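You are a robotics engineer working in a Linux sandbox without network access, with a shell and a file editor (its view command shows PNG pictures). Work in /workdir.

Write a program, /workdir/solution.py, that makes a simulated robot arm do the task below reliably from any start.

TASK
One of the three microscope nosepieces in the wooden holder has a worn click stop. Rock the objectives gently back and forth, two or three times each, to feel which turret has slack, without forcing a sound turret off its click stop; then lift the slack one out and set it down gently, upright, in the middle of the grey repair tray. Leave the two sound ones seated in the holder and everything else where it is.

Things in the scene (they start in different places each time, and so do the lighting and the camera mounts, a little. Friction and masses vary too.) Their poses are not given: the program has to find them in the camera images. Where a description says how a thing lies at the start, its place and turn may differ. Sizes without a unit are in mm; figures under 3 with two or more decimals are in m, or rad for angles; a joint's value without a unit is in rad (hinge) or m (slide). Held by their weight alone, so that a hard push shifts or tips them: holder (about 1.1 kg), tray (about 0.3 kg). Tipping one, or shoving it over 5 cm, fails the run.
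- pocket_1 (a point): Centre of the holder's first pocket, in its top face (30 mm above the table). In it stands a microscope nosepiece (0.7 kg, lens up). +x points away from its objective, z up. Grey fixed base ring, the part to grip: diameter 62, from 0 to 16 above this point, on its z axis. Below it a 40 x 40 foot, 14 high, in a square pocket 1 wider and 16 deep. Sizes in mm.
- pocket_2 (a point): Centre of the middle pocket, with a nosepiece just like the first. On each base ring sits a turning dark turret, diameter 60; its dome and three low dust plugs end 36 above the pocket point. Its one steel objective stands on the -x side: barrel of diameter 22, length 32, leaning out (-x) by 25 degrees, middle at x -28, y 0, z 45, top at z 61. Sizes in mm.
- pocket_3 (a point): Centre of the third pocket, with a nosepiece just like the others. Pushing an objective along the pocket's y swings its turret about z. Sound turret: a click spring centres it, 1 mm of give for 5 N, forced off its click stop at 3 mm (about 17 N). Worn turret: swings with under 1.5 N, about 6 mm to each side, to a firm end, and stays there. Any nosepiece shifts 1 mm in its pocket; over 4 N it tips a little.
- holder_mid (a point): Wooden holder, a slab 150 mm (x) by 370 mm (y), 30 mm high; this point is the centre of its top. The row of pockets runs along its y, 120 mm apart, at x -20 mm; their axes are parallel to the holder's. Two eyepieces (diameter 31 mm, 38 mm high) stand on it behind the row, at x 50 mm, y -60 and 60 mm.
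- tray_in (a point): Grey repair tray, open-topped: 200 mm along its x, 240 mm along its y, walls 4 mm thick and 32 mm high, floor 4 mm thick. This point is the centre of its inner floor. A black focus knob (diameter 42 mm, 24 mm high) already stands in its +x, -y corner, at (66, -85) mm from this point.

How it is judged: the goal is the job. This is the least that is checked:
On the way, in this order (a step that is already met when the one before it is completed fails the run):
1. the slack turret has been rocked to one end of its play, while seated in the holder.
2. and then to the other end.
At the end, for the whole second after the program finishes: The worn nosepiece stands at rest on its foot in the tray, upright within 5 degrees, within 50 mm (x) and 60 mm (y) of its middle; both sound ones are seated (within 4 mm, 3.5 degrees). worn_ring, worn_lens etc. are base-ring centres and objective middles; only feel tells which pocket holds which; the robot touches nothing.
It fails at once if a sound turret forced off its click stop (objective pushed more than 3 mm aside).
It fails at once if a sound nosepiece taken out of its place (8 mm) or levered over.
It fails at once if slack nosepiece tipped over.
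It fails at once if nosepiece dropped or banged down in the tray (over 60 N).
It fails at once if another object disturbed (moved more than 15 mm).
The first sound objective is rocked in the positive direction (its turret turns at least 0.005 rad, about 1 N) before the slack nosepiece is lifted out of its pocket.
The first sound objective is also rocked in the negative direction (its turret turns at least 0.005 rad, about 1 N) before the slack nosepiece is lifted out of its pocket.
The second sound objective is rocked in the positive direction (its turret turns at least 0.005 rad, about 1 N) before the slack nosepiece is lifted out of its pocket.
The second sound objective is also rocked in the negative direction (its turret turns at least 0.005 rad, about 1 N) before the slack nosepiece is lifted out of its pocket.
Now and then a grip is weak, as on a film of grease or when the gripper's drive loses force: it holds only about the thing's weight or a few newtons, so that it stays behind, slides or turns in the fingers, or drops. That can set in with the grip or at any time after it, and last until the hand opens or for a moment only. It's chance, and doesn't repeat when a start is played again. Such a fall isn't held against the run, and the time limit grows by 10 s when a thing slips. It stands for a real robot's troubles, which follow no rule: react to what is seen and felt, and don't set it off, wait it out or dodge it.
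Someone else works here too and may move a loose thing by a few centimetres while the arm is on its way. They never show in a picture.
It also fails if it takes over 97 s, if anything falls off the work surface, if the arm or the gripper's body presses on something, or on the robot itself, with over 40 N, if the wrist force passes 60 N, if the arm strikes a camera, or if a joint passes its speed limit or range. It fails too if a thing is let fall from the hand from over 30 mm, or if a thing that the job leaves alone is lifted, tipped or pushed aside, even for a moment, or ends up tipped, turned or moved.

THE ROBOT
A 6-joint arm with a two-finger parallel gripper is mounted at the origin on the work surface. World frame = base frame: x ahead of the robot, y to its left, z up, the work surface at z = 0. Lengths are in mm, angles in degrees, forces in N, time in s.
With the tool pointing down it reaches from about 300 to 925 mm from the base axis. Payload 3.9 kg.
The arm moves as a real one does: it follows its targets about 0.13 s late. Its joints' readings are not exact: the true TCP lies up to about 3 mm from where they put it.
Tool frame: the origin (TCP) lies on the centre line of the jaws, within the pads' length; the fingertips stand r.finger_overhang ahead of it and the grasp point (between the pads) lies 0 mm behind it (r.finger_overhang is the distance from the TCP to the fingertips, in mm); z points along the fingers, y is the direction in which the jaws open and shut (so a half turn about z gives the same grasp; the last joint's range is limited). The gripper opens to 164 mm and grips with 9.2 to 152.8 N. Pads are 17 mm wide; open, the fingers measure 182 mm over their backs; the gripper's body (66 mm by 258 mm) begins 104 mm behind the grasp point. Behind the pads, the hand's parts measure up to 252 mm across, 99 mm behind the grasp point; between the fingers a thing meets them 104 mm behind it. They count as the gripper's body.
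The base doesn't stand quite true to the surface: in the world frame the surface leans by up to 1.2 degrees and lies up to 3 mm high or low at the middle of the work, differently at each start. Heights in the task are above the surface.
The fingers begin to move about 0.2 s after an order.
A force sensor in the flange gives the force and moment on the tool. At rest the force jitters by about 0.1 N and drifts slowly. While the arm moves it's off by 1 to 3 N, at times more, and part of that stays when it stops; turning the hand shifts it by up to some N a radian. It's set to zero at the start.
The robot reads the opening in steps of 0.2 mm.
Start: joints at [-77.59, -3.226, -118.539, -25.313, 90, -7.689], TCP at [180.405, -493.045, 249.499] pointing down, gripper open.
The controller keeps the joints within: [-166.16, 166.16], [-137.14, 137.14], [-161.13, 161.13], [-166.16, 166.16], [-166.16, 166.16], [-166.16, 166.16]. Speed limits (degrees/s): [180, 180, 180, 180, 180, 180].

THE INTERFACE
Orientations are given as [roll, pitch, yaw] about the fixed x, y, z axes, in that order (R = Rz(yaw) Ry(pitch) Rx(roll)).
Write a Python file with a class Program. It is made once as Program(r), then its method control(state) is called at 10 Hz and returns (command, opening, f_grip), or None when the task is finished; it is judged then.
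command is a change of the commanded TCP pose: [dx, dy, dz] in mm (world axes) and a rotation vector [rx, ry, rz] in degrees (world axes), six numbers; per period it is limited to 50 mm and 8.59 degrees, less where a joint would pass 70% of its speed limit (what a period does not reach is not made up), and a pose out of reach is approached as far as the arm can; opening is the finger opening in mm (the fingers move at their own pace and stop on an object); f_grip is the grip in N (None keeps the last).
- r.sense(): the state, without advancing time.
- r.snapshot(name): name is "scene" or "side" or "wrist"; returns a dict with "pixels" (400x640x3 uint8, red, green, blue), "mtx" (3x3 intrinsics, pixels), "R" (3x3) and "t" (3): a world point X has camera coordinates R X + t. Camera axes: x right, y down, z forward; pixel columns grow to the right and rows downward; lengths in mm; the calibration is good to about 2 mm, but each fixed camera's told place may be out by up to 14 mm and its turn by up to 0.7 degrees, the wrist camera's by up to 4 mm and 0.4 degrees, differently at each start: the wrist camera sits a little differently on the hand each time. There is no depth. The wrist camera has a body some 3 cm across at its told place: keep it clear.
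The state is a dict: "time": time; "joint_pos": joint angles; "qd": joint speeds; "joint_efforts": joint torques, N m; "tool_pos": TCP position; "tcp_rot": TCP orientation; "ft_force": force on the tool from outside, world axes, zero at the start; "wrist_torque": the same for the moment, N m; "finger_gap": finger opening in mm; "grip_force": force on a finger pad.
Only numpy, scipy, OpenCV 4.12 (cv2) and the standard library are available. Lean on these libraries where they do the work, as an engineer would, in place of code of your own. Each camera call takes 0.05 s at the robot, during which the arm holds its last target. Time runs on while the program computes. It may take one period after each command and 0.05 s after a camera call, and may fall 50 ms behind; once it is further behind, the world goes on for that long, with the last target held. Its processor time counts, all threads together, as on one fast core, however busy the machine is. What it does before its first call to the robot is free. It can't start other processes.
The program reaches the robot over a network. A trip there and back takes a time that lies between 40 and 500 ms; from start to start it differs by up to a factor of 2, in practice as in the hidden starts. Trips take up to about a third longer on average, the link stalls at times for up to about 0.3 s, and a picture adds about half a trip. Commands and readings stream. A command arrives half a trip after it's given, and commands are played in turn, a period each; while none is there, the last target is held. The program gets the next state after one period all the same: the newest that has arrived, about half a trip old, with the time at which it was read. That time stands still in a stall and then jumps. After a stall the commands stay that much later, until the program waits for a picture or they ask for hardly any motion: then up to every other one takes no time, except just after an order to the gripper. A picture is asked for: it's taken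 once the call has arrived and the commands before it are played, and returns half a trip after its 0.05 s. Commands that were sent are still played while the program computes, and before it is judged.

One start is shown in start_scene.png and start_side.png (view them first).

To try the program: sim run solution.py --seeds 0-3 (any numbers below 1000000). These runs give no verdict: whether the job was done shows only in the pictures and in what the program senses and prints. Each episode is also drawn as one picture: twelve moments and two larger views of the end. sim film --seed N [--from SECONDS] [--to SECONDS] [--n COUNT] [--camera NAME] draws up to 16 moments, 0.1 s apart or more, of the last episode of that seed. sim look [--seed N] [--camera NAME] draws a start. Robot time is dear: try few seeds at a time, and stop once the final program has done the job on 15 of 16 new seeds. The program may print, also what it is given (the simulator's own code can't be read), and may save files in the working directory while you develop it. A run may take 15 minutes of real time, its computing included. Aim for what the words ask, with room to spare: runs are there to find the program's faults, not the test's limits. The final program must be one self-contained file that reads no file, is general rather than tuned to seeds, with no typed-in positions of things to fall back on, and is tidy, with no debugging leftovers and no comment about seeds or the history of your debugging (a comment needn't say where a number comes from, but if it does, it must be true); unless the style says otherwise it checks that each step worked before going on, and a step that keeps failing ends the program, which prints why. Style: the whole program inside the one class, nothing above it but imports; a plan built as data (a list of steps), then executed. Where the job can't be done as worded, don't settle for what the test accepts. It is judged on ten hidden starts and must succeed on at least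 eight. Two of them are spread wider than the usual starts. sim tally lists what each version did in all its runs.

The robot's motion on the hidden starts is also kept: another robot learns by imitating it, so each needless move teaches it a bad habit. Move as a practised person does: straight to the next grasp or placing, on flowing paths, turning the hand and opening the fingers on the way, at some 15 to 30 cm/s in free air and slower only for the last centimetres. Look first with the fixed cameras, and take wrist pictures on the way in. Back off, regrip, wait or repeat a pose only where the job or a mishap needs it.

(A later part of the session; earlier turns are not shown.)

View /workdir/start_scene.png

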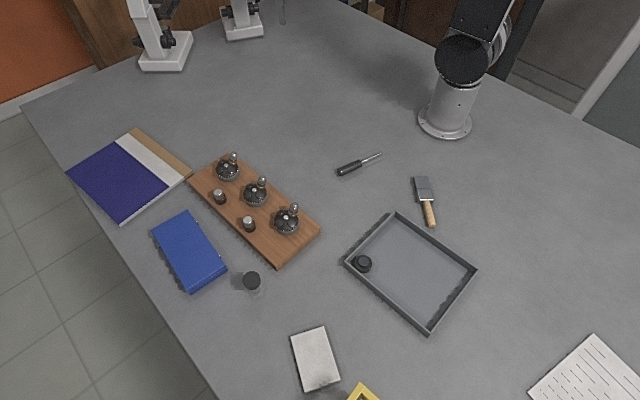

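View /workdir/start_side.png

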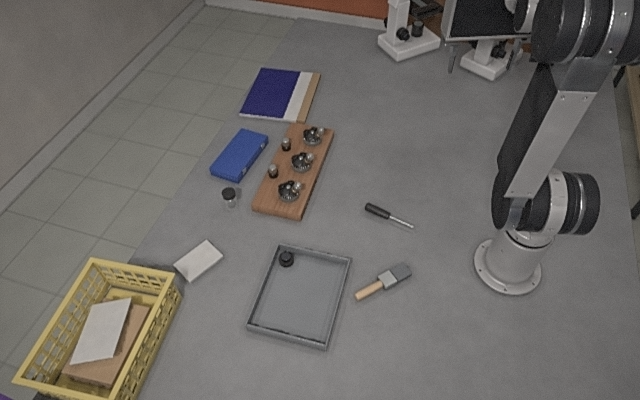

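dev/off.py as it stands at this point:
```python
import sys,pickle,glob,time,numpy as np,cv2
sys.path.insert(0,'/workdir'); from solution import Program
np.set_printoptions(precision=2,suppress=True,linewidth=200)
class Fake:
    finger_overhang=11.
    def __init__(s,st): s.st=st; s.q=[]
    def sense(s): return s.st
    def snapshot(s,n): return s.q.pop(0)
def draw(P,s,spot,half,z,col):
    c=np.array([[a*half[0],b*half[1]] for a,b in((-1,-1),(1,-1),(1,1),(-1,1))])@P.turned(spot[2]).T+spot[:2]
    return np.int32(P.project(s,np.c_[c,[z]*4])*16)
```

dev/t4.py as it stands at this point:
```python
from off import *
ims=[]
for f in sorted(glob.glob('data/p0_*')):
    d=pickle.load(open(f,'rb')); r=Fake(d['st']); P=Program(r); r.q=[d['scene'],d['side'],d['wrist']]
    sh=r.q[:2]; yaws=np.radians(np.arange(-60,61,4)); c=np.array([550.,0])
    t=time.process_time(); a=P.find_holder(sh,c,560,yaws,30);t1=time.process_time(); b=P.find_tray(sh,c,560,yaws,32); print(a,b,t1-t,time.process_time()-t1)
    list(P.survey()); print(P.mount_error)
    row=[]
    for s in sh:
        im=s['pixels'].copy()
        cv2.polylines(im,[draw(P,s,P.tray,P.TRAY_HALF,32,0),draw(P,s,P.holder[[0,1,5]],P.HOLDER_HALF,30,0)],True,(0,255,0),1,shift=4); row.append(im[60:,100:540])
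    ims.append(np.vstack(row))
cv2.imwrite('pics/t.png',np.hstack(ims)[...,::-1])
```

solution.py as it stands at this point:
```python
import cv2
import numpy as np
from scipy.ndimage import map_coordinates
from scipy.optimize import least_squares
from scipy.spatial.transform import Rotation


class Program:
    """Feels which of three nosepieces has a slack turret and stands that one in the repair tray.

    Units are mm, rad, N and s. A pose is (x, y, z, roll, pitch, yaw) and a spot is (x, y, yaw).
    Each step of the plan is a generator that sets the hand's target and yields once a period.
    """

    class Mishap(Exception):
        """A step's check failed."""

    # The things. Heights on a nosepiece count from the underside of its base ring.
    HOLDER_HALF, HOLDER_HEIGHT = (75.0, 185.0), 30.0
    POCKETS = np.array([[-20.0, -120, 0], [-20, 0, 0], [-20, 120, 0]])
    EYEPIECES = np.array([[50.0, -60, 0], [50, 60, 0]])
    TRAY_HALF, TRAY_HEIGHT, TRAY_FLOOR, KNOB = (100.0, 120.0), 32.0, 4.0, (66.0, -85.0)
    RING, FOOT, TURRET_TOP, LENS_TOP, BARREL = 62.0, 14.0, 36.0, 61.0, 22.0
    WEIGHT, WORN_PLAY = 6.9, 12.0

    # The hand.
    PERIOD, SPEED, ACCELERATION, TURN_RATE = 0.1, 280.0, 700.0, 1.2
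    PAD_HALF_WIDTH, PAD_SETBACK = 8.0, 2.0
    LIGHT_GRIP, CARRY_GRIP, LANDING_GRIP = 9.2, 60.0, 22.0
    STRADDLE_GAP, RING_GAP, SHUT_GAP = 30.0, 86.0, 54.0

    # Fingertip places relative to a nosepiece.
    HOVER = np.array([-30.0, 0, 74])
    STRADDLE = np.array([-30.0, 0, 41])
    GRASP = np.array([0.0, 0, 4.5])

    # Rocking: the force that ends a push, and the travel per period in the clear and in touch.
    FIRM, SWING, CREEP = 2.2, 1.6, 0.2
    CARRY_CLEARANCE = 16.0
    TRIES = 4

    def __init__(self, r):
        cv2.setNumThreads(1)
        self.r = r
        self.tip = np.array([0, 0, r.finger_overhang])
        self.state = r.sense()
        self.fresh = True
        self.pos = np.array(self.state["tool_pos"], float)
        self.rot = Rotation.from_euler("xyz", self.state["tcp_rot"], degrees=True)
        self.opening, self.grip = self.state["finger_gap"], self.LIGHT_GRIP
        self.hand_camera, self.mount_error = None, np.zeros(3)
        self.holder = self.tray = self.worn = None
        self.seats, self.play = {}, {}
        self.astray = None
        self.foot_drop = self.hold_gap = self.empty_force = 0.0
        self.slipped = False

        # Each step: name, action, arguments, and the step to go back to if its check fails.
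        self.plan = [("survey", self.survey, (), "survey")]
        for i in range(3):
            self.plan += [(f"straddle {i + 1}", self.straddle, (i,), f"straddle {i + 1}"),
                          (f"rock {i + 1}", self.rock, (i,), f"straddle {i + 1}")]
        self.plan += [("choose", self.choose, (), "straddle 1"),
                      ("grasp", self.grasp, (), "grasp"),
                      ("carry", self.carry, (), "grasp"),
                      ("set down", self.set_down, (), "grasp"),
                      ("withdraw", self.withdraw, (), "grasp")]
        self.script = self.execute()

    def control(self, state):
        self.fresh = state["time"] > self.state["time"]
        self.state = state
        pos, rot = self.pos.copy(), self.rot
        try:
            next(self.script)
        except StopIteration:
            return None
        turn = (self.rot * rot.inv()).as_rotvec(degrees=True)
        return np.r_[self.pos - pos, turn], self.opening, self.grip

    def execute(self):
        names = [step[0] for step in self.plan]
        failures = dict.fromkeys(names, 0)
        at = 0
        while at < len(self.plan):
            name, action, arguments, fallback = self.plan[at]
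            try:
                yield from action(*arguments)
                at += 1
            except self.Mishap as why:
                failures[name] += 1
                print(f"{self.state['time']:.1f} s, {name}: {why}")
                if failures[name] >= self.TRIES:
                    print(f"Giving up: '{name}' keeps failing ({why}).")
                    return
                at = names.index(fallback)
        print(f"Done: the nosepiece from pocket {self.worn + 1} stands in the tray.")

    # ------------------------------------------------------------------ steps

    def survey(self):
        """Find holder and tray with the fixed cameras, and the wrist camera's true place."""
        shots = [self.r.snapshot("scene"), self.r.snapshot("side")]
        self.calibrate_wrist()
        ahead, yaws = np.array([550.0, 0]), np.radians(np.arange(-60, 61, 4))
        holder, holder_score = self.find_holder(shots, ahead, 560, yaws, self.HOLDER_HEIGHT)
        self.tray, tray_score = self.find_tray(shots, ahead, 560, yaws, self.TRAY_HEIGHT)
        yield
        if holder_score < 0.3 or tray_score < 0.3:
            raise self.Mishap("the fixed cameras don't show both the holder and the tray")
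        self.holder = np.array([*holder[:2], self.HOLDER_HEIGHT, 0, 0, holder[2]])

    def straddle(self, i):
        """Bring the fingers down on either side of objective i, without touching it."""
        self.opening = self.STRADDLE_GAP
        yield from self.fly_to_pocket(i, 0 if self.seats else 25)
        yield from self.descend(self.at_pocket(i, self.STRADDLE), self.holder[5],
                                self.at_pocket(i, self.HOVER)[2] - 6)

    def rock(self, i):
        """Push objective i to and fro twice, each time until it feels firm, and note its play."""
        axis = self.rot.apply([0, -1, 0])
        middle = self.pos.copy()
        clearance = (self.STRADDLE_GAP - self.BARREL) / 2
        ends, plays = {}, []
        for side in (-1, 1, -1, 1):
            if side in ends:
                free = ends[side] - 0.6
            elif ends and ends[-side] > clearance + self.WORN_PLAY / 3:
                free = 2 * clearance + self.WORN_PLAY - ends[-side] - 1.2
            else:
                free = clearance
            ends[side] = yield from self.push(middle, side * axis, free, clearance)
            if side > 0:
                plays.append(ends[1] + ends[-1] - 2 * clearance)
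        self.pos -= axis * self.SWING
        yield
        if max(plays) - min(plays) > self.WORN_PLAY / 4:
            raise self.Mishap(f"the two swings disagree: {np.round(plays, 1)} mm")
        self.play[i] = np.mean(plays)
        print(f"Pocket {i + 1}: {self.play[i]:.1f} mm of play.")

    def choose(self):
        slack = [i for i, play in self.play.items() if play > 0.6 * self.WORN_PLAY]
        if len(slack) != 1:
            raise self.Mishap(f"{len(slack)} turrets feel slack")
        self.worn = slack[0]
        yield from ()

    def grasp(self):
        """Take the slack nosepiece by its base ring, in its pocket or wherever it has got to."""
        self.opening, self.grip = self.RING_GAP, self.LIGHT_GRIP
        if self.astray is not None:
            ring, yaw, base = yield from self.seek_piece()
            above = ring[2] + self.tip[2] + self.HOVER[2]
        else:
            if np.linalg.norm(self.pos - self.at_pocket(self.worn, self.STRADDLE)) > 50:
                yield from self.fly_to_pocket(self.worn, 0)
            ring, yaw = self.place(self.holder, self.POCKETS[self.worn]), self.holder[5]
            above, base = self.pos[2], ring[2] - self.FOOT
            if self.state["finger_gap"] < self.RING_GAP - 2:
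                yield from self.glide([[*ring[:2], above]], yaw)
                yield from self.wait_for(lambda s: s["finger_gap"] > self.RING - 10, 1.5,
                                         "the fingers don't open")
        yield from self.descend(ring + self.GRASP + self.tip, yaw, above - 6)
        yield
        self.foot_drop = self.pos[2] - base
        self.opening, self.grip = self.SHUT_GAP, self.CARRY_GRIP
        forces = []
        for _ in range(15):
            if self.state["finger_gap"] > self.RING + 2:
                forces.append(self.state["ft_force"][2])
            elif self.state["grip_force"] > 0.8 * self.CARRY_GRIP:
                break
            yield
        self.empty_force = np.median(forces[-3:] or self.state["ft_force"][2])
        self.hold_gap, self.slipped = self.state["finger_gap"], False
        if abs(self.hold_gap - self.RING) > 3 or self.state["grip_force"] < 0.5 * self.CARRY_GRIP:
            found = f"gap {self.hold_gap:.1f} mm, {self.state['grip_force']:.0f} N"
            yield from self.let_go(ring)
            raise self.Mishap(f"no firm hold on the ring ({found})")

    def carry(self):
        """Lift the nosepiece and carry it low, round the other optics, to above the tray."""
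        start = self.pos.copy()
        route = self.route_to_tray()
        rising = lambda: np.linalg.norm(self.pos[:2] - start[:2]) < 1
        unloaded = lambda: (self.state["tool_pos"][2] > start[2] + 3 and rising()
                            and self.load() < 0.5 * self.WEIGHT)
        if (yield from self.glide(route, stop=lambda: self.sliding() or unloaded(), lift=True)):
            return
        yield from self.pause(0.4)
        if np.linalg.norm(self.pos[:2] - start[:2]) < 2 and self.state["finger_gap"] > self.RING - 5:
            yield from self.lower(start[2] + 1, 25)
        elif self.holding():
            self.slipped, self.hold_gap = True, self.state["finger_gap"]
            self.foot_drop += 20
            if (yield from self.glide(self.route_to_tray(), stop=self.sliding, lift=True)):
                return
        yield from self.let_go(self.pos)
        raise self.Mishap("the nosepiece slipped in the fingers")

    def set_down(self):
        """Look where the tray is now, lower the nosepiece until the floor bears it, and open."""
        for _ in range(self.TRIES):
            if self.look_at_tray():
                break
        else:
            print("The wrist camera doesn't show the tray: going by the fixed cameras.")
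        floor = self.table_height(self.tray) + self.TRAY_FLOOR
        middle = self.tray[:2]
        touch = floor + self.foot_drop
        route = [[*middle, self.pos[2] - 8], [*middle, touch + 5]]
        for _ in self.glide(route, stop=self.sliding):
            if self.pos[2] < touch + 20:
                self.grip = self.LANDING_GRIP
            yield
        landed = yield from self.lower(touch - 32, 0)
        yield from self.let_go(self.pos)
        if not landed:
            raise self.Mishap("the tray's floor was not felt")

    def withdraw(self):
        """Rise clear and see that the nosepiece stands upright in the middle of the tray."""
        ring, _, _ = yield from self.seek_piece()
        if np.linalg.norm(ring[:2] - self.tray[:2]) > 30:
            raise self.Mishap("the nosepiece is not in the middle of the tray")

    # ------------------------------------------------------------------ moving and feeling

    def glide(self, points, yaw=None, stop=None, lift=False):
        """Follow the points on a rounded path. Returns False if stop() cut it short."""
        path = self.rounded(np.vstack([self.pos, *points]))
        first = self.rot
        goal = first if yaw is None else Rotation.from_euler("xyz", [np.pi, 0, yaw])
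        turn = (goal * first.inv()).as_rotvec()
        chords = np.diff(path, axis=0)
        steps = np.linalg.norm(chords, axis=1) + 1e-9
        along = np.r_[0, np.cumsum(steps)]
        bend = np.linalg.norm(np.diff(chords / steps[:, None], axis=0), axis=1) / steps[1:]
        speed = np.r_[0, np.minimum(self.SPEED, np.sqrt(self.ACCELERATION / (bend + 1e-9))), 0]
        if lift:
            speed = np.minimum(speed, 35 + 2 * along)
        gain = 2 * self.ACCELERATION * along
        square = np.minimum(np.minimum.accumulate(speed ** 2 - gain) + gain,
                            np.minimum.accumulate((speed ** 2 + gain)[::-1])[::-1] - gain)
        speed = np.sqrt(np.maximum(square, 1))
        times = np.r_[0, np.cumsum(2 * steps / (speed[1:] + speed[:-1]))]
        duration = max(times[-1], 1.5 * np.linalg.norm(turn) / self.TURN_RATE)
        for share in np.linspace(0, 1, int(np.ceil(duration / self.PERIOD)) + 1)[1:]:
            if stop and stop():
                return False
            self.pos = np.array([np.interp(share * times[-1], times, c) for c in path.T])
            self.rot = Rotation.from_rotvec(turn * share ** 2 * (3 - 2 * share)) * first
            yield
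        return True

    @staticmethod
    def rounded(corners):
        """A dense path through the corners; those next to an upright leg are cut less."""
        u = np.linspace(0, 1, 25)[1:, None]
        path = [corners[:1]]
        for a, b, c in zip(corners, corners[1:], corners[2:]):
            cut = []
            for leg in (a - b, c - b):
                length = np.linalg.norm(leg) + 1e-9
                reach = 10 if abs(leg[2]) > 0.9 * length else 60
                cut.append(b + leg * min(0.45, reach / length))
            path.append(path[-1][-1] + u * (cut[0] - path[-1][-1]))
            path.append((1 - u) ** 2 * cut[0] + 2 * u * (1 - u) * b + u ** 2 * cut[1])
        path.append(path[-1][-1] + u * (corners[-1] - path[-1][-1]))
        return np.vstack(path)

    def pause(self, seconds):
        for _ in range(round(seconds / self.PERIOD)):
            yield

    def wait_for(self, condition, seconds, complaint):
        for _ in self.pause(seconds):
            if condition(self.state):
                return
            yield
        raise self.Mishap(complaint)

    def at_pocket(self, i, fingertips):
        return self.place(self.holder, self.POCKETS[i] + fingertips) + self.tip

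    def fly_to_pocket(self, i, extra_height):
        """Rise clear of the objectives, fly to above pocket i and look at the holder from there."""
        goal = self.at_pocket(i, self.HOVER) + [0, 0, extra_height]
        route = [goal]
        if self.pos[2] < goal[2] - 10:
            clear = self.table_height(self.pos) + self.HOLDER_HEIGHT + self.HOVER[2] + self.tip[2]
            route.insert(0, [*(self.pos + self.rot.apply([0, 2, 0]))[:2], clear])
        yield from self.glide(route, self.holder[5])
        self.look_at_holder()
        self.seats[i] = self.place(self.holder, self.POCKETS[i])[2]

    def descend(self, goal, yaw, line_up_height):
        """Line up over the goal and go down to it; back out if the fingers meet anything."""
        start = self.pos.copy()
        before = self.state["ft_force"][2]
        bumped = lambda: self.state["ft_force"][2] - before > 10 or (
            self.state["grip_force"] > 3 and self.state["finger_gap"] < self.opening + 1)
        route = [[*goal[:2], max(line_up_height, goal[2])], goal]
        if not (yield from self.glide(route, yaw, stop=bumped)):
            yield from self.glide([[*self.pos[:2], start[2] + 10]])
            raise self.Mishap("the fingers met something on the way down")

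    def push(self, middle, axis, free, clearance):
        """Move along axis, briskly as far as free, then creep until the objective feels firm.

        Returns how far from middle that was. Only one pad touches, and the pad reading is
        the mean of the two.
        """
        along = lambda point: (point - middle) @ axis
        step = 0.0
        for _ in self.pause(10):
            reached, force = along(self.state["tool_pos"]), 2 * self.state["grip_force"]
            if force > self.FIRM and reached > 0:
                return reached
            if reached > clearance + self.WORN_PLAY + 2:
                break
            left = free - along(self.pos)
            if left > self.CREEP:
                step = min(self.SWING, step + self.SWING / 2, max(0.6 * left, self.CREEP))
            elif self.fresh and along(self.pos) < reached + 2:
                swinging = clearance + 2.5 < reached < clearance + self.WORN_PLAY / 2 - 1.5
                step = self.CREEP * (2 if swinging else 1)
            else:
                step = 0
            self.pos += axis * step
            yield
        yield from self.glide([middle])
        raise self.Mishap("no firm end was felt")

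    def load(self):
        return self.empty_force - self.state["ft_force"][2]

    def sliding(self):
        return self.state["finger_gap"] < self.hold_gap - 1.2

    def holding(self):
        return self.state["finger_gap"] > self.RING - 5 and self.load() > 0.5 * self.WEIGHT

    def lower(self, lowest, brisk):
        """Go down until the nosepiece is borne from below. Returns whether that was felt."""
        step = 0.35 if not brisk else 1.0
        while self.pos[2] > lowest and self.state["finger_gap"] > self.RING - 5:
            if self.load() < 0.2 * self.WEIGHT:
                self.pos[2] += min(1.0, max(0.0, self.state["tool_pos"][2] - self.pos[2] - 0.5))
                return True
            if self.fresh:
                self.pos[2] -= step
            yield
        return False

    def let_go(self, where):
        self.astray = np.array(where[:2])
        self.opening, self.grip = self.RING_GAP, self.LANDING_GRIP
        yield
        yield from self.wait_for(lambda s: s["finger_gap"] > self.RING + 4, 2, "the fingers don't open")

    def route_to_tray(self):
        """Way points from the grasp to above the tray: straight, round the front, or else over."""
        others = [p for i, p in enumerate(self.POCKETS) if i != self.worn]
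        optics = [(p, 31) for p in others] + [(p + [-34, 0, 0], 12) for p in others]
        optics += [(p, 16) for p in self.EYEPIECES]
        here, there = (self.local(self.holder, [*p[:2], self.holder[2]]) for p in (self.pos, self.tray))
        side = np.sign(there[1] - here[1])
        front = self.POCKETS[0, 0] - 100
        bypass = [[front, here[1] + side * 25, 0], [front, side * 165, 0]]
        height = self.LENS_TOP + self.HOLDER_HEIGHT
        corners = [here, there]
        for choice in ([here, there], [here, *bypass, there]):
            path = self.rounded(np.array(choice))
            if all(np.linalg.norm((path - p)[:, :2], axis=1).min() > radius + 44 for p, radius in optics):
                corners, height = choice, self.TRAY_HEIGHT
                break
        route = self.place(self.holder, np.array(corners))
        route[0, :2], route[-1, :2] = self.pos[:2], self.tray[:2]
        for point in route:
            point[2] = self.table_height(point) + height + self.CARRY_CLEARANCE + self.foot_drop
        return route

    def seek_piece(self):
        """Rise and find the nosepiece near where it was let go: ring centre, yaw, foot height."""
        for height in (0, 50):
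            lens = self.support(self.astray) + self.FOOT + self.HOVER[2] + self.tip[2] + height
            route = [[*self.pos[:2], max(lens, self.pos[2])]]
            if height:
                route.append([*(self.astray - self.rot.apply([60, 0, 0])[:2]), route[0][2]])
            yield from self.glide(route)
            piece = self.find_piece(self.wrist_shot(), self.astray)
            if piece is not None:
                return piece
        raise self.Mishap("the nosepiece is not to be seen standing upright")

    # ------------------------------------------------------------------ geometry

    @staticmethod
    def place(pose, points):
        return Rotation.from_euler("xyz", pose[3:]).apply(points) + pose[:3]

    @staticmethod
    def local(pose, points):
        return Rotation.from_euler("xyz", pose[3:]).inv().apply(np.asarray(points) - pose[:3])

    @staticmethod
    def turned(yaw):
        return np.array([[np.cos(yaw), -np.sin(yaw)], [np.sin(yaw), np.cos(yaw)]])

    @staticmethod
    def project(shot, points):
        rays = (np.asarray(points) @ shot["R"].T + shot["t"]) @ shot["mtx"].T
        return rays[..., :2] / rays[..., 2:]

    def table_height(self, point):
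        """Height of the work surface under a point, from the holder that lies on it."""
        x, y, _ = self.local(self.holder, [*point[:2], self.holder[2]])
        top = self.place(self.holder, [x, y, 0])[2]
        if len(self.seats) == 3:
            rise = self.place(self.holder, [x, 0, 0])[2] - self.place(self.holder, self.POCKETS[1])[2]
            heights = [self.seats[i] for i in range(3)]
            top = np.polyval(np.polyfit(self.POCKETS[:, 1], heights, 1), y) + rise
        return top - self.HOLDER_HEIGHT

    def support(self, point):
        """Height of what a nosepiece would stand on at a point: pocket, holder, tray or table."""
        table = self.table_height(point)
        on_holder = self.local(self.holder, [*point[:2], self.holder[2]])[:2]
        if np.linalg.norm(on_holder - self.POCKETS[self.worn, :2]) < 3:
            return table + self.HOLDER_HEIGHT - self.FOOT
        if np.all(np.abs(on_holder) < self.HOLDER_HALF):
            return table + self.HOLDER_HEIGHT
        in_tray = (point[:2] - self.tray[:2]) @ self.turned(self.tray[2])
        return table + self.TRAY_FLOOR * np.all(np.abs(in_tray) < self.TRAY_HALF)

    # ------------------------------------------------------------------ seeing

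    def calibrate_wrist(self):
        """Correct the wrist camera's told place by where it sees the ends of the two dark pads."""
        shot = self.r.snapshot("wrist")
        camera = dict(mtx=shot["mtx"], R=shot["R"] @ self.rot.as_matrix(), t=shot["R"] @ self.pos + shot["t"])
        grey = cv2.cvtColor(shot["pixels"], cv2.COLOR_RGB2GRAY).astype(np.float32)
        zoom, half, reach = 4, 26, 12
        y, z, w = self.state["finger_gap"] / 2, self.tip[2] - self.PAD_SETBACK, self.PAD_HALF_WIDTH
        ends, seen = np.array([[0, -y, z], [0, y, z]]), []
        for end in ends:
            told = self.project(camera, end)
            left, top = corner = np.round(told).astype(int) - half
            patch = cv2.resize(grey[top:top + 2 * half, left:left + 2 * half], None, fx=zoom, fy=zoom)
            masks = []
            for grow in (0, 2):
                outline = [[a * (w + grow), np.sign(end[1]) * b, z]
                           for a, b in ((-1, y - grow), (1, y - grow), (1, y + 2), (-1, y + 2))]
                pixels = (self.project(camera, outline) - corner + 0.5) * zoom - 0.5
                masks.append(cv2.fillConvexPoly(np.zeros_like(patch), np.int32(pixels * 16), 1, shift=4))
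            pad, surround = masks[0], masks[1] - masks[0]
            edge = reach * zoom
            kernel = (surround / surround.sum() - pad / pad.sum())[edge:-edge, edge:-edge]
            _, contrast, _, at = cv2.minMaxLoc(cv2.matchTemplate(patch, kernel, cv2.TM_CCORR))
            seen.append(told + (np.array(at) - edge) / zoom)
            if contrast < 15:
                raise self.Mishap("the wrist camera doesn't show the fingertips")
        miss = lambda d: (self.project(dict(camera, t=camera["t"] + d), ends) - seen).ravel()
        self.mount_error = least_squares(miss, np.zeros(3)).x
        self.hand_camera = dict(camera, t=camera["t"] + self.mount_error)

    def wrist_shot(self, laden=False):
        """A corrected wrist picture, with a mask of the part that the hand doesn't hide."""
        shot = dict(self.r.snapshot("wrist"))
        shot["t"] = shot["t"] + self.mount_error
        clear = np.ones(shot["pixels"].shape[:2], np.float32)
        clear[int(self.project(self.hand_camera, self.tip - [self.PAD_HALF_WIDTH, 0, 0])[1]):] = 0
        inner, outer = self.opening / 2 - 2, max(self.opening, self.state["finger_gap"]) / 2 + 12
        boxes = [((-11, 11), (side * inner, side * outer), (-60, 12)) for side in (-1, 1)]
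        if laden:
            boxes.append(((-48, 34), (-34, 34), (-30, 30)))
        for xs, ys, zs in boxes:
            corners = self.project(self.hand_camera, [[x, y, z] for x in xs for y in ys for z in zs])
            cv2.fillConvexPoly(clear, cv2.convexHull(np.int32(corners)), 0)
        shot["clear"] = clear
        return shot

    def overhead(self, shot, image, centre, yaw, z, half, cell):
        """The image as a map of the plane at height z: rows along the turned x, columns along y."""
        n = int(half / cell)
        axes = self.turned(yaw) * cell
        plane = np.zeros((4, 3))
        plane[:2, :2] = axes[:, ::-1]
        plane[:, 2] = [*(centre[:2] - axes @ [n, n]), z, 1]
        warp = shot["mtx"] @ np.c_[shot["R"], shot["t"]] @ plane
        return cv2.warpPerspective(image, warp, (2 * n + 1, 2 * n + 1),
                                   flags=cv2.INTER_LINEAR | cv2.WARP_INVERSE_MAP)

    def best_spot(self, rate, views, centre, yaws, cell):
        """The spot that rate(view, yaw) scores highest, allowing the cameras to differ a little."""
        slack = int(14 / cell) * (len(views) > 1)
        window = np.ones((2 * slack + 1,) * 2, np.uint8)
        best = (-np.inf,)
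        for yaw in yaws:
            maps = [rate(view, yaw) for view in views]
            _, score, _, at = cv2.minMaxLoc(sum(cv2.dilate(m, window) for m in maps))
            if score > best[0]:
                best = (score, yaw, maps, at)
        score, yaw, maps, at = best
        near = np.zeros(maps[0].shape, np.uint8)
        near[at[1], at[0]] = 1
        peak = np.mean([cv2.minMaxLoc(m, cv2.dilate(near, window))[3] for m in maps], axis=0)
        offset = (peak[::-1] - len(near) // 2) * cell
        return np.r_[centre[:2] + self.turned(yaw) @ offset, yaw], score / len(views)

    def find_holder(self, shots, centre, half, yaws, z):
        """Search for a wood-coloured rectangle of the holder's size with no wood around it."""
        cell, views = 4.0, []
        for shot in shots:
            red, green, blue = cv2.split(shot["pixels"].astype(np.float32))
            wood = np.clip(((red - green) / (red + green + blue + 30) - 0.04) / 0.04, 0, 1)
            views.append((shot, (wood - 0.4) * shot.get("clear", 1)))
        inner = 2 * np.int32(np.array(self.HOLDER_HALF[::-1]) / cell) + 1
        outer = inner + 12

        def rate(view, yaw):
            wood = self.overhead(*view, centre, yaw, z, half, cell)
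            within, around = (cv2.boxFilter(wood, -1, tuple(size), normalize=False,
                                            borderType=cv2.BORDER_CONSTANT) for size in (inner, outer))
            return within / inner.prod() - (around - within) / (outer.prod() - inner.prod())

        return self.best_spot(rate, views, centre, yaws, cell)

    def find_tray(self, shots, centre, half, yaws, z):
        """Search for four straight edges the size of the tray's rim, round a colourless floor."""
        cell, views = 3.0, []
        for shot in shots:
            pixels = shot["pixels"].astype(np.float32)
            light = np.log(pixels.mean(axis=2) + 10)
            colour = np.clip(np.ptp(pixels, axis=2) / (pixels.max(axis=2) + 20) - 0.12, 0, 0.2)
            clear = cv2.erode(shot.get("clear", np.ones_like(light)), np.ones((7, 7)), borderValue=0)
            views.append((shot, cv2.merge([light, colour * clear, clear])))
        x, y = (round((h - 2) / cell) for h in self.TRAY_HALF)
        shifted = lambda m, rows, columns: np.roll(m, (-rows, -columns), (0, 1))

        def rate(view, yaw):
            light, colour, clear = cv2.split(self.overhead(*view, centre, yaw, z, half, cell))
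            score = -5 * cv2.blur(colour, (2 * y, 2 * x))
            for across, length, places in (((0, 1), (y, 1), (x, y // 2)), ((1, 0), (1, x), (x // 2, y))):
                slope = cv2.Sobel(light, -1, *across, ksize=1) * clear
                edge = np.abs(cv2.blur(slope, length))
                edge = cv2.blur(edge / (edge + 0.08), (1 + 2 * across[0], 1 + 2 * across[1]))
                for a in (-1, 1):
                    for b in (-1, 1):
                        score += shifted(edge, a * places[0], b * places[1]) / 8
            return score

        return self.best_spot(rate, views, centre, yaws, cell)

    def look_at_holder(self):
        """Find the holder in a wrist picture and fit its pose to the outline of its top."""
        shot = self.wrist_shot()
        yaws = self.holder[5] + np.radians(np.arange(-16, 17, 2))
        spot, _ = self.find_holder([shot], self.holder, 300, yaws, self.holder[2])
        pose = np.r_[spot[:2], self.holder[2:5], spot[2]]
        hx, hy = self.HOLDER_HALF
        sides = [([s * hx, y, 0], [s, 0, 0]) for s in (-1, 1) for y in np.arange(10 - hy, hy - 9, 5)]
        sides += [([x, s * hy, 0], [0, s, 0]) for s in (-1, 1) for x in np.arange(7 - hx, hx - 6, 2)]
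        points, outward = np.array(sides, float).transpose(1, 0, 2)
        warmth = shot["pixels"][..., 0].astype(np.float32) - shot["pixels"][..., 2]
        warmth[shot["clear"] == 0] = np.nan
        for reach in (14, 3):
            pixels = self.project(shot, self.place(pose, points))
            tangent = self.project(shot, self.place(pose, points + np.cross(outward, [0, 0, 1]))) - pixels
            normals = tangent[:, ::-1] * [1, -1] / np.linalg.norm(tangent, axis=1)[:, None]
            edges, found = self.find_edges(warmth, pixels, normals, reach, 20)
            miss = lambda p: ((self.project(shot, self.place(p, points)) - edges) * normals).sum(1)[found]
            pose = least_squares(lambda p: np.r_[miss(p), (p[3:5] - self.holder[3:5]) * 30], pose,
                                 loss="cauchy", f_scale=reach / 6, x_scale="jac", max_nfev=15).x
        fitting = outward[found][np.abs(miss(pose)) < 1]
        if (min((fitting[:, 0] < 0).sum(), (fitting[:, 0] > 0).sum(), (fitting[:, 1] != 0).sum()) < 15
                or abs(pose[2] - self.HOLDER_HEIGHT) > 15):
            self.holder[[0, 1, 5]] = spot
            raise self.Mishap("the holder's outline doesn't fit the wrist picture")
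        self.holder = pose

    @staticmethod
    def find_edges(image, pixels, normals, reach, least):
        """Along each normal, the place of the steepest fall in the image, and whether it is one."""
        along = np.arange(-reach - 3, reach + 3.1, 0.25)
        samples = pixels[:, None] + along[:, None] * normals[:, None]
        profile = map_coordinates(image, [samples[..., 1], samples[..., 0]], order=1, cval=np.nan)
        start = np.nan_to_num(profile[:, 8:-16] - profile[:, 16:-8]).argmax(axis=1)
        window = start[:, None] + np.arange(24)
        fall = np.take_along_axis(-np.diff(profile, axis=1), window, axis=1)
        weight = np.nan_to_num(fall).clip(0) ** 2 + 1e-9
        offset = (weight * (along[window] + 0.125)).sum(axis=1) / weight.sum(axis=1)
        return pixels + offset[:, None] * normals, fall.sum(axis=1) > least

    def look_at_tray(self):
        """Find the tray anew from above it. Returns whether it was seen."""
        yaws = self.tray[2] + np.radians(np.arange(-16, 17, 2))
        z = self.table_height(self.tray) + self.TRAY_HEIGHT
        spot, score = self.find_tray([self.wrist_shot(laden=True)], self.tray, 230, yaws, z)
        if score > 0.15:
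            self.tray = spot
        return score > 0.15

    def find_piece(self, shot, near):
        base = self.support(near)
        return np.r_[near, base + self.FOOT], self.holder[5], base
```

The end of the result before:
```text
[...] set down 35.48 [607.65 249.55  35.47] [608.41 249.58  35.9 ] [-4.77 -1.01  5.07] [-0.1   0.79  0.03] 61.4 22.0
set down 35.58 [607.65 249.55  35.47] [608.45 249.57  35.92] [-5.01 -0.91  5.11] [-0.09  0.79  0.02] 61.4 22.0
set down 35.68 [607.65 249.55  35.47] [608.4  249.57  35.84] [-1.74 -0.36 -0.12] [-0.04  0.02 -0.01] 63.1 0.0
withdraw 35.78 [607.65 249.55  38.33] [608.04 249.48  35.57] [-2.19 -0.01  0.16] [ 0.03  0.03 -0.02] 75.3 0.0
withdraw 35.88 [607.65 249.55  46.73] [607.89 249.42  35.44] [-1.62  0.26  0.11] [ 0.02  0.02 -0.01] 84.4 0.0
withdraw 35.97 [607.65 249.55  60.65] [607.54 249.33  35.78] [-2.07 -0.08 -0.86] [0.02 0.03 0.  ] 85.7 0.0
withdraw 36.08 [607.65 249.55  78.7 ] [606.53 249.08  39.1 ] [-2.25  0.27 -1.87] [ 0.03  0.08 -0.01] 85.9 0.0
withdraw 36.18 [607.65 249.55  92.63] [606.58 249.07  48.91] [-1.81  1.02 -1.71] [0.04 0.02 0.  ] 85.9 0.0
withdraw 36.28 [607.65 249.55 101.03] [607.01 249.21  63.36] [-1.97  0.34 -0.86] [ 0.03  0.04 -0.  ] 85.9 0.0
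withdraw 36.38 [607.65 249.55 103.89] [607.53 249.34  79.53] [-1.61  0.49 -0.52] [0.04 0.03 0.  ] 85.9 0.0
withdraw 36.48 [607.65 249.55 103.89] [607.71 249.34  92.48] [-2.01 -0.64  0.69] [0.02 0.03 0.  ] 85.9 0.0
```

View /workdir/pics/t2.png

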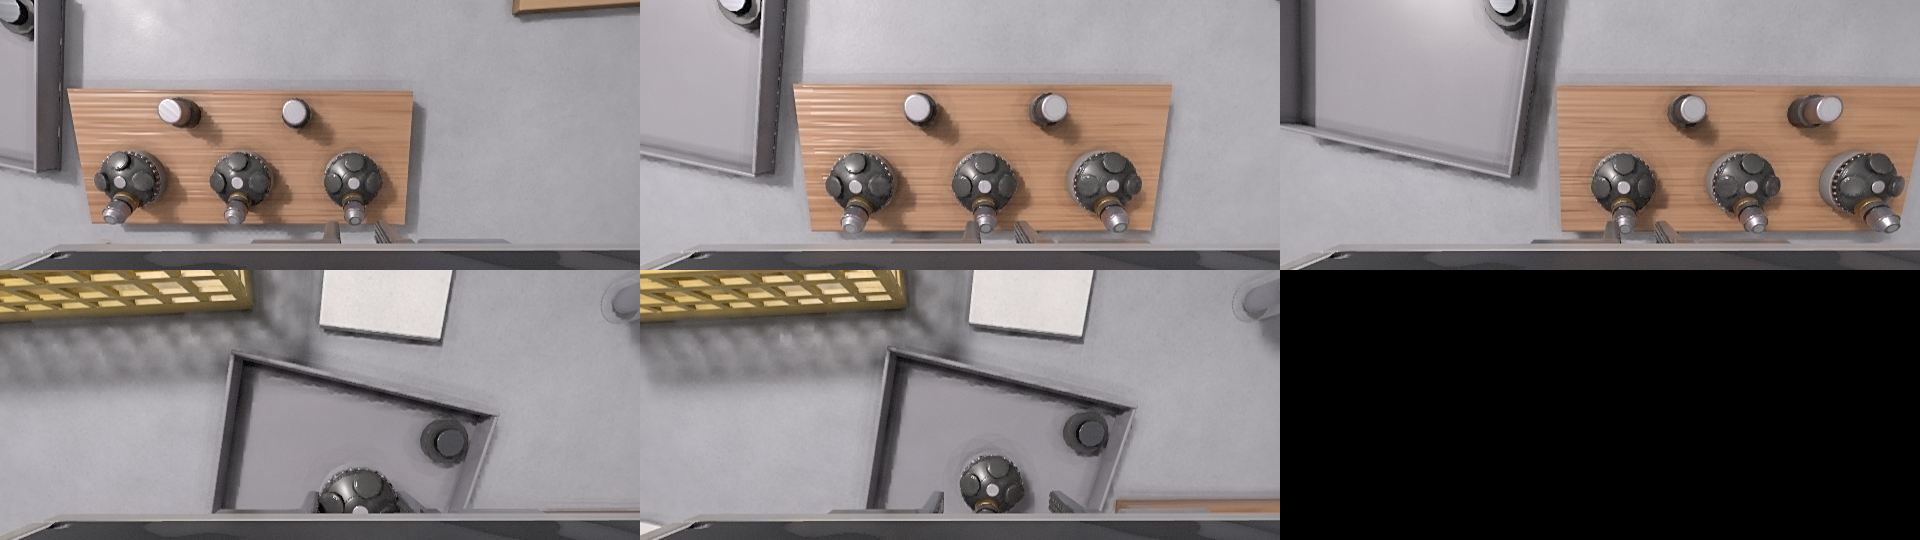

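```bash
cd /workdir; cat > dev/ed1.py <<'E'
import re
s=open('solution.py').read()
def cut(a,b,new):
    global s
    i=s.index(a); j=s.index(b,i) if b else len(s); s=s[:i]+new+s[j:]
def rep(a,b):
    global s
    assert s.count(a)==1,(a,s.count(a)); s=s.replace(a,b)
rep('''        self.astray = None
        self.foot_drop = self.hold_gap = self.empty_force = 0.0
        self.slipped = False
''','''        self.piece = self.last_place = None
        self.foot_drop = self.hold_gap = self.empty_force = 0.0
''')
cut('''                      ("grasp", self.grasp''','        self.script','''                      ("grasp", self.grasp, (), "find"),
                      ("carry", self.carry, (), "find"),
                      ("set down", self.set_down, (), "find"),
                      ("find", self.find, (), "find"),
                      ("check", self.check, (), "grasp")]
''')
cut('        ahead, yaws','        yield\n','''        ahead, yaws = np.array([550.0, 0]), np.radians(np.arange(-60, 61, 4))
        holder, holder_score = self.find_holder(shots, ahead, 560, yaws, self.HOLDER_HEIGHT)
        self.tray, tray_score = self.find_tray(shots, ahead, 580, yaws, self.TRAY_HEIGHT, 4.0)
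''')
rep('tray_score < 0.3','tray_score < 0.1')
cut('    def grasp(self)','    # ------------------------------------------------------------------ moving','''    def grasp(self):
        """Take the slack nosepiece by its base ring, in its pocket or wherever it was last found."""
        self.opening, self.grip = self.RING_GAP, self.LIGHT_GRIP
        if self.piece is not None:
            ring, yaw = self.piece[:3], self.grasp_yaw()
            line_up = min(self.pos[2], ring[2] + self.HOVER[2] + self.tip[2]) - 6
        elif np.linalg.norm(self.pos - self.at_pocket(self.worn, self.STRADDLE)) > 50:
            self.last_place = self.at_pocket(self.worn, 0)
            yield from self.fly_to_pocket(self.worn, 0)
            ring, yaw = self.place(self.holder, self.POCKETS[self.worn]), self.holder[5]
            line_up = self.pos[2] - 10
        else:
            ring, yaw = self.place(self.holder, self.POCKETS[self.worn]), self.holder[5]
            line_up = self.pos[2]
            yield from self.glide([[*ring[:2], line_up]], yaw)
        self.last_place = ring
        yield from self.wait_for_gap(self.STRADDLE_GAP + 5)
        yield from self.descend(ring + self.GRASP + self.tip, yaw, line_up)
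        self.foot_drop = self.GRASP[2] + self.tip[2] + self.FOOT
        self.opening, self.grip = self.SHUT_GAP, self.CARRY_GRIP
        unladen = [self.state["ft_force"][2]]
        for _ in self.pause(1.5):
            if self.state["finger_gap"] > self.RING + 2:
                unladen.append(self.state["ft_force"][2])
            elif self.state["grip_force"] > 0.8 * self.CARRY_GRIP:
                break
            yield
        self.empty_force, self.hold_gap = np.median(unladen[-3:]), self.state["finger_gap"]
        if abs(self.hold_gap - self.RING) > 4 or self.state["grip_force"] < 0.5 * self.CARRY_GRIP:
            raise self.Mishap(f"no firm hold: gap {self.hold_gap:.1f} mm, {self.state['grip_force']:.0f} N")

    def carry(self):
        """Lift the nosepiece, feel that it has come along, and carry it to above the tray."""
        start, route = self.pos.copy(), self.route_to_tray()
        for _ in self.pause(1.5):
            lifted = self.state["tool_pos"][2] - start[2]
            if self.sliding() or lifted > 8 or (self.holding() and self.pos[2] > start[2] + 15):
                break
            self.pos[2] = min(self.pos[2] + 4, start[2] + 20)
            yield
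        if self.holding() and not self.sliding():
            if (yield from self.glide(route, stop=self.sliding, start_speed=40)):
                return
        self.last_place = self.state["tool_pos"]
        yield from self.pause(0.4)
        if self.holding() and np.linalg.norm(self.pos[:2] - start[:2]) < 1:
            yield from self.lower(start[2], 2 * self.LANDING)
        elif self.holding():
            print("The nosepiece has slid down in the fingers: carrying it higher.")
            self.hold_gap = self.state["finger_gap"]
            self.foot_drop += self.LONGEST_SLIDE
            if (yield from self.glide(self.route_to_tray(), stop=self.sliding)):
                return
            self.last_place = self.state["tool_pos"]
        raise self.Mishap("the nosepiece slipped from the fingers")

    def set_down(self):
        """Look where the tray is now and lower the nosepiece until the tray's floor bears it."""
        if not self.look_at_tray(self.wrist_shot(laden=True)):
            print("The wrist camera doesn't show the tray: going by the fixed cameras.")
        middle = self.tray[:2]
        touch = self.table_height(middle) + self.TRAY_FLOOR + self.foot_drop
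        route = [[*middle, self.pos[2] - 8], [*middle, touch + 5]]
        for _ in self.glide(route, stop=lambda: self.sliding() or self.borne()):
            if self.pos[2] < touch + 20:
                self.grip = self.LANDING_GRIP
            yield
        self.grip, self.last_place = self.LANDING_GRIP, self.pos.copy()
        if not (yield from self.lower(touch - self.LONGEST_SLIDE - 12, self.LANDING)):
            raise self.Mishap("the nosepiece was not felt to land")

    def find(self):
        """Open, rise clear, and find the nosepiece standing near where it left the hand."""
        again, self.piece = self.piece is None and self.opening == self.RING_GAP, None
        self.opening = self.RING_GAP
        yield
        yield from self.wait_for_gap(self.RING + 2)
        height = self.support(self.last_place) + self.FOOT + self.HOVER[2] + self.tip[2]
        route = [[*self.pos[:2], height]]
        if again or np.linalg.norm((self.pos - self.last_place)[:2]) > 10:
            height = self.table_height(self.pos) + 170
            route = [[*self.pos[:2], height], [*(self.last_place - self.rot.apply([50, 0, 0]))[:2], height]]
        yield from self.glide(route)
        shot = self.wrist_shot()
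        self.piece = self.find_piece(shot)
        if self.piece is None:
            raise self.Mishap("the nosepiece is not seen standing upright")

    def check(self):
        miss = np.linalg.norm(self.piece[:2] - self.tray[:2])
        if miss > 25:
            raise self.Mishap(f"the nosepiece stands {miss:.0f} mm from the middle of the tray")
        yield from ()

''')
rep('''    CARRY_CLEARANCE = 16.0
''','''
    # Carrying: room under the foot, travel per period on landing, and how far the nosepiece can
    # slide down before the pads run off its turret.
    CARRY_CLEARANCE, LANDING, LONGEST_SLIDE = 18.0, 0.4, 20.0
''')
rep('stop=None, lift=False)','stop=None, start_speed=0.0)')
rep('speed = np.r_[0, np.min','speed = np.r_[start_speed, np.min')
rep('''        if lift:
            speed = np.minimum(speed, 35 + 2 * along)
''','')
cut('    def wait_for(self','    def at_pocket','''    def wait_for_gap(self, gap):
        for _ in self.pause(2):
            if self.state["finger_gap"] > gap:
                return
            yield
        raise self.Mishap("the fingers don't open")

''')
cut('    def lower(self','    def route_to_tray','''    def borne(self):
        return self.state["finger_gap"] > self.RING - 5 and self.load() < 0.35 * self.WEIGHT

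    def lower(self, lowest, step):
        """Creep down until the nosepiece is borne from below. Returns whether that was felt."""
        while self.pos[2] > lowest and self.state["finger_gap"] > self.RING - 5:
            if self.borne():
                self.pos[2] = max(self.pos[2], self.state["tool_pos"][2] - 0.8)
                return True
            if self.fresh:
                self.pos[2] -= step
            yield
        return False

''')
cut('    def seek_piece','    # ------------------------------------------------------------------ geometry','''    def grasp_yaw(self):
        """A hand yaw across the found nosepiece's objective that leaves the fingers most room."""
        now = self.rot.as_euler("xyz")[2]
        square = now + (self.piece[3] - now + np.pi / 2) % np.pi - np.pi / 2
        tips = np.array([[x, side * (self.RING_GAP / 2 + y)]
                         for x in (-11, 0, 11) for y in (-3, 1, 5, 9, 13) for side in (-1, 1)])
        yaws = square + np.radians([0, -20, 20, -40, 40])
        blocked = [sum(self.obstructed(p, self.piece[2] + 1) for p in tips @ self.turned(yaw).T + self.piece[:2])
                   for yaw in yaws]
        return yaws[np.argmin(blocked)]

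''')
rep('''        others = [p for i, p in enumerate(self.POCKETS) if i != self.worn]
        optics = [(p, 31) for p in others] + [(p + [-34, 0, 0], 12) for p in others]
        optics += [(p, 16) for p in self.EYEPIECES]
        here, there = (self.local(self.holder, [*p[:2], self.holder[2]]) for p in (self.pos, self.tray))
''','''        here, there = self.on_holder(self.pos), self.on_holder(self.tray)
''')
rep('for p, radius in optics)','for p, radius in self.optics())')
cut('    @staticmethod\n    def local','    @staticmethod\n    def turned','')
cut('    def table_height','    # ------------------------------------------------------------------ seeing','''    def on_holder(self, point):
        return np.r_[(point[:2] - self.holder[:2]) @ self.turned(self.holder[5]), 0]

    def in_tray(self, point):
        return (point[:2] - self.tray[:2]) @ self.turned(self.tray[2])

    def optics(self):
        """Discs (centre on the holder, radius) that cover the sound nosepieces and the eyepieces."""
        sound = np.delete(self.POCKETS, self.worn, axis=0)
        return ([(p, self.RING / 2) for p in sound] + [(p + [-34, 0, 0], 12) for p in sound]
                + [(p, 16) for p in self.EYEPIECES])

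    def table_height(self, point):
        """Height of the work surface under a point, from the holder that lies on it."""
        x, y, _ = self.on_holder(point)
        top = self.place(self.holder, [x, y, 0])[2]
        if len(self.seats) == 3:
            row = np.polyfit(self.POCKETS[:, 1], [self.seats[i] for i in range(3)], 1)
            top += np.polyval(row, y) - self.place(self.holder, [self.POCKETS[0, 0], y, 0])[2]
        return top - self.HOLDER_HEIGHT

    def support(self, point):
        """Height of a nosepiece's foot at a point: in its pocket, on the holder, tray or table."""
        table, on_holder = self.table_height(point), self.on_holder(point)
        if np.linalg.norm(on_holder - self.POCKETS[self.worn]) < 20:
            return table + self.HOLDER_HEIGHT - self.FOOT
        if np.all(np.abs(on_holder[:2]) < self.HOLDER_HALF):
            return table + self.HOLDER_HEIGHT
        return table + self.TRAY_FLOOR * np.all(np.abs(self.in_tray(point)) < self.TRAY_HALF)

    def obstructed(self, point, z):
        """Whether optics, the holder, the tray's wall or the knob take up a point at height z."""
        on_holder, in_tray = self.on_holder(point), self.in_tray(point)
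        if any(np.linalg.norm(on_holder - p) < radius for p, radius in self.optics()):
            return True
        return z < self.table_height(point) + self.HOLDER_HEIGHT - 2 and bool(
            np.all(np.abs(on_holder[:2]) < self.HOLDER_HALF)
            or abs(np.max(np.abs(in_tray) - self.TRAY_HALF) + 2) < 4
            or np.linalg.norm(in_tray - self.KNOB) < 21)

''')
rep('''        offset = (peak[::-1] - len(near) // 2) * cell''','''        offset = (peak[::-1] - np.array(near.shape) // 2) * cell''')
cut('    def find_tray','    def look_at_holder','''    def find_tray(self, shots, centre, half, yaws, z, cell):
        """Search for the tray's rim: unbroken edges round a colourless floor, a dark knob inside.

        A stretch of rim counts for a spot if it shows an edge, against it if it shows none,
        and not at all if it is hidden.
        """
        views = []
        for shot in shots:
            pixels = shot["pixels"].astype(np.float32)
            light = np.log(pixels.mean(axis=2) + 10)
            colour = np.clip(np.ptp(pixels, axis=2) / (pixels.max(axis=2) + 20) - 0.15, 0, 0.2)
            clear = cv2.erode(shot.get("clear", np.ones_like(light)), np.ones((9, 9)), borderValue=0)
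            views.append((shot, cv2.merge([light, colour * clear, clear])))
        x, y = (round((h - 2) / cell) for h in self.TRAY_HALF)
        knob = [round(k / cell) for k in self.KNOB]
        cells = lambda mm: 2 * int(mm / cell / 2) + 1
        at = lambda m, row, column: m[x + row:len(m) - x + row, y + column:len(m) - y + column]

        def rate(view, yaw):
            light, colour, clear = cv2.split(self.overhead(*view, centre, yaw, z, half, cell))
            dark = cv2.blur(light, (cells(60),) * 2) - cv2.blur(light, (cells(25),) * 2)
            score = 0.3 * at(np.clip(dark, 0, 0.3) * clear, *knob)
            score -= 3 * at(cv2.blur(colour, (2 * y + 1, 2 * x + 1)), 0, 0)
            for (dy, dx), length in (((0, 1), 2 * y), ((1, 0), 2 * x)):
                lengthwise = lambda n: (1 + dx * (n - 1), 1 + dy * (n - 1))
                edge = np.abs(cv2.blur(cv2.Sobel(light, -1, dy, dx, ksize=1), lengthwise(cells(25))))
                edge = cv2.blur(edge / (edge + 0.08), lengthwise(3)[::-1])
                side = cv2.blur((edge - 0.3) * clear, lengthwise(length + 1))
                score += (at(side, dx * x, dy * y) + at(side, -dx * x, -dy * y)) / 4
            return score

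        return self.best_spot(rate, views, centre, yaws, cell)

''')
cut('    def look_at_tray',None,'''    def look_at_tray(self, shot):
        """Find the tray anew in a wrist picture from above it. Returns whether it was seen."""
        yaws = self.tray[2] + np.radians(np.arange(-18, 19, 2))
        z = self.table_height(self.tray) + self.TRAY_HEIGHT
        spot, score = self.find_tray([shot], self.tray, 200, yaws, z, 2.5)
        if score > 0.07:
            self.tray = spot
        return score > 0.07

    def find_piece(self, shot):
        """The slack nosepiece's ring centre and yaw, or None if it doesn't stand upright in view.

        From above it is a dark disc with a bright cap in the middle; a brass band marks the foot
        of its objective.
        """
        red, green, blue = cv2.split(shot["pixels"].astype(np.float32))
        light = np.log((red + green + blue) / 3 + 10)
        layers = cv2.merge([light * shot["clear"], shot["clear"], np.clip(2 * green - red - blue - 8, 0, 30)])
        x, y = np.mgrid[-40:41, -40:41]
        radius = np.hypot(x, y)

        def band(maps, inner, outer):
            kernel = np.float32((radius >= inner) & (radius < outer))
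            total, seen = (cv2.filter2D(m, -1, kernel / kernel.sum(), borderType=cv2.BORDER_CONSTANT)
                           for m in maps[:2])
            return np.where(seen > 0.45, total / (seen + 1e-6), np.nan)

        centre = self.last_place[:2]
        for half in (190, 70):
            ring_height = self.support(centre) + self.FOOT
            top, turret = (cv2.split(self.overhead(shot, layers, centre, 0, ring_height + z, half, 1))
                           for z in (self.TURRET_TOP, 22))
            cap = band(top, 0, 5) - band(top, 7.5, 11)
            disc = band(turret, 33, 39) - band(turret, 17, 28)
            grid = np.moveaxis(np.mgrid[-half:half + 1, -half:half + 1], 0, 2) + centre
            for pocket in self.place(self.holder, np.delete(self.POCKETS, self.worn, axis=0)):
                disc[np.linalg.norm(grid - pocket[:2], axis=2) < 45] = 0
            cap, disc = np.nan_to_num(cap).clip(0), np.nan_to_num(disc).clip(0)
            best = np.unravel_index(np.argmax(cv2.dilate(cap, np.ones((7, 7))) * disc ** 2), disc.shape)
            if disc[best] < 0.25 or cv2.dilate(cap, np.ones((7, 7)))[best] < 0.15:
                return None
            centre = grid[best]
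        brass = self.overhead(shot, layers, centre, 0, ring_height + self.TURRET_TOP, 40, 1)[..., 2]
        brass = brass * (radius > 7) * (radius < 25)
        yaw = np.arctan2(-(brass * y).sum(), -(brass * x).sum()) if brass.sum() > 200 else self.holder[5]
        return np.r_[centre, self.support(centre) + self.FOOT, yaw]
''')
open('solution.py','w').write(s)
E
python3 dev/ed1.py; sed -i 's/L=Program.local(info\[.holder.\],P)/h=info["holder"]; L=np.c_[(P[:,:2]-h[:2])@Program.turned(h[5]),P[:,2]-h[2]]/' dev/plot.py
cat >> dev/off.py <<'E'
def load(f):
    log,pics,info=pickle.load(open(f,'rb')); r=Fake(log[0]['st']); P=Program(r)
    r.q=pics[:3]; list(P.survey()); P.seats=info['seats']; P.worn=info['worn']
    return P,r,log,pics,info
def shot(P,r,p,laden=False):
    P.holder=p['holder'].copy(); P.state=p['st']; P.opening=p['opening']; r.q=[p]; return P.wrist_shot(laden)
E
cat > dev/t6.py <<'E'
from off import *
import itertools
orig=Program.best_spot; scores=[]
def bs(s,*a):
    o=orig(s,*a); scores.append(round(o[1],3)); return o
Program.best_spot=bs
ims=[]
for f in sys.argv[1:]:
    scores.clear(); t=time.process_time(); P,r,log,pics,info=load(f); t=time.process_time()-t; t0=P.tray.copy(); print(f,'survey',scores,'%.2f s'%t,P.tray)
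    for p in pics[3:]:
        if p['step']=='set down':
            s=shot(P,r,p,True); t=time.process_time(); ok=P.look_at_tray(s); print('  tray',ok,scores[-1],P.tray,'moved',P.tray-t0,'%.2f s'%(time.process_time()-t))
            im=(s['pixels']*(.5+.5*s['clear'][...,None])).astype(np.uint8); cv2.polylines(im,[draw(P,s,P.tray,P.TRAY_HALF,P.table_height(P.tray)+32,0)],True,(0,255,0),1,shift=4); ims.append(im[:260,100:600])
        if p['step'] in('withdraw','find'):
            s=shot(P,r,p); P.last_place=p['st']['tool_pos']; t=time.process_time(); pc=P.find_piece(s); print('  piece',pc,P.last_place,'%.2f s'%(time.process_time()-t))
            im=s['pixels'].copy()
            if pc is not None:
                a=np.linspace(0,6.283,40)+pc[3]+np.pi; c=np.c_[30*np.cos(a),30*np.sin(a),a*0+22]; c=np.vstack([[0,0,22],c])
                cv2.polylines(im,[np.int32(P.project(s,c+pc[:3])*16)],False,(0,255,0),1,shift=4)
            ims.append(im[:260,100:600])
while len(ims)%4: ims.append(ims[0]*0)
cv2.imwrite('pics/t.png',np.vstack([np.hstack(ims[i:i+4]) for i in range(0,len(ims),4)])[...,::-1])
E
python3 dev/t6.py data/r_a_*; sed -i 's/P.find_tray(sh,c,560,yaws,32)/P.find_tray(sh,c,580,yaws,32,4.)/; s#pics/t.png#pics/t2.png#' dev/t4.py; python3 dev/t4.py
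```

View /workdir/pics/t.png

```text
data/r_a_5444.pkl survey [0.661, 0.409] 0.97 s [ 511.84 -237.25   -0.21]
  tray True 0.24 [ 500.69 -286.06   -0.17] moved [-11.14 -48.81   0.03] 0.13 s
  piece [ 573.86 -377.14   16.26   -0.25] [ 582.86 -302.14  100.32] 0.29 s
data/r_a_5445.pkl survey [0.6, 0.487] 0.94 s [607.14 249.57  -0.21]
  tray True 0.343 [610.03 251.6   -0.17] moved [2.9  2.03 0.03] 0.14 s
  piece [606.68 247.41  18.86   0.04] [607.68 249.41 102.21] 0.30 s
(array([529.23, -75.63,   0.07]), 0.6004500010047238) (array([607.14, 249.57,  -0.21]), 0.48711875081062317) 0.27943644600000006 0.608129731
[-1.33  1.23 -2.09]
(array([ 559.45, -120.04,    0.28]), 0.6352896640618215) (array([614., 322.,   0.]), 0.43800270557403564) 0.28154097600000005 0.6506346200000004
[-3.95  2.81 -0.61]
(array([572.9 , 101.63,  -0.28]), 0.6654364326303703) (array([ 512.1 , -247.68,    0.14]), 0.37513017654418945) 0.26492622600000004 0.6123822750000008
[-0.47  3.53 -0.6 ]
(array([550.4 ,  98.06,  -0.21]), 0.6614250863005997) (array([ 511.84, -237.25,   -0.21]), 0.40902698040008545) 0.2771292229999993 0.6048005170000001
[-0.22  3.79  0.91]
```

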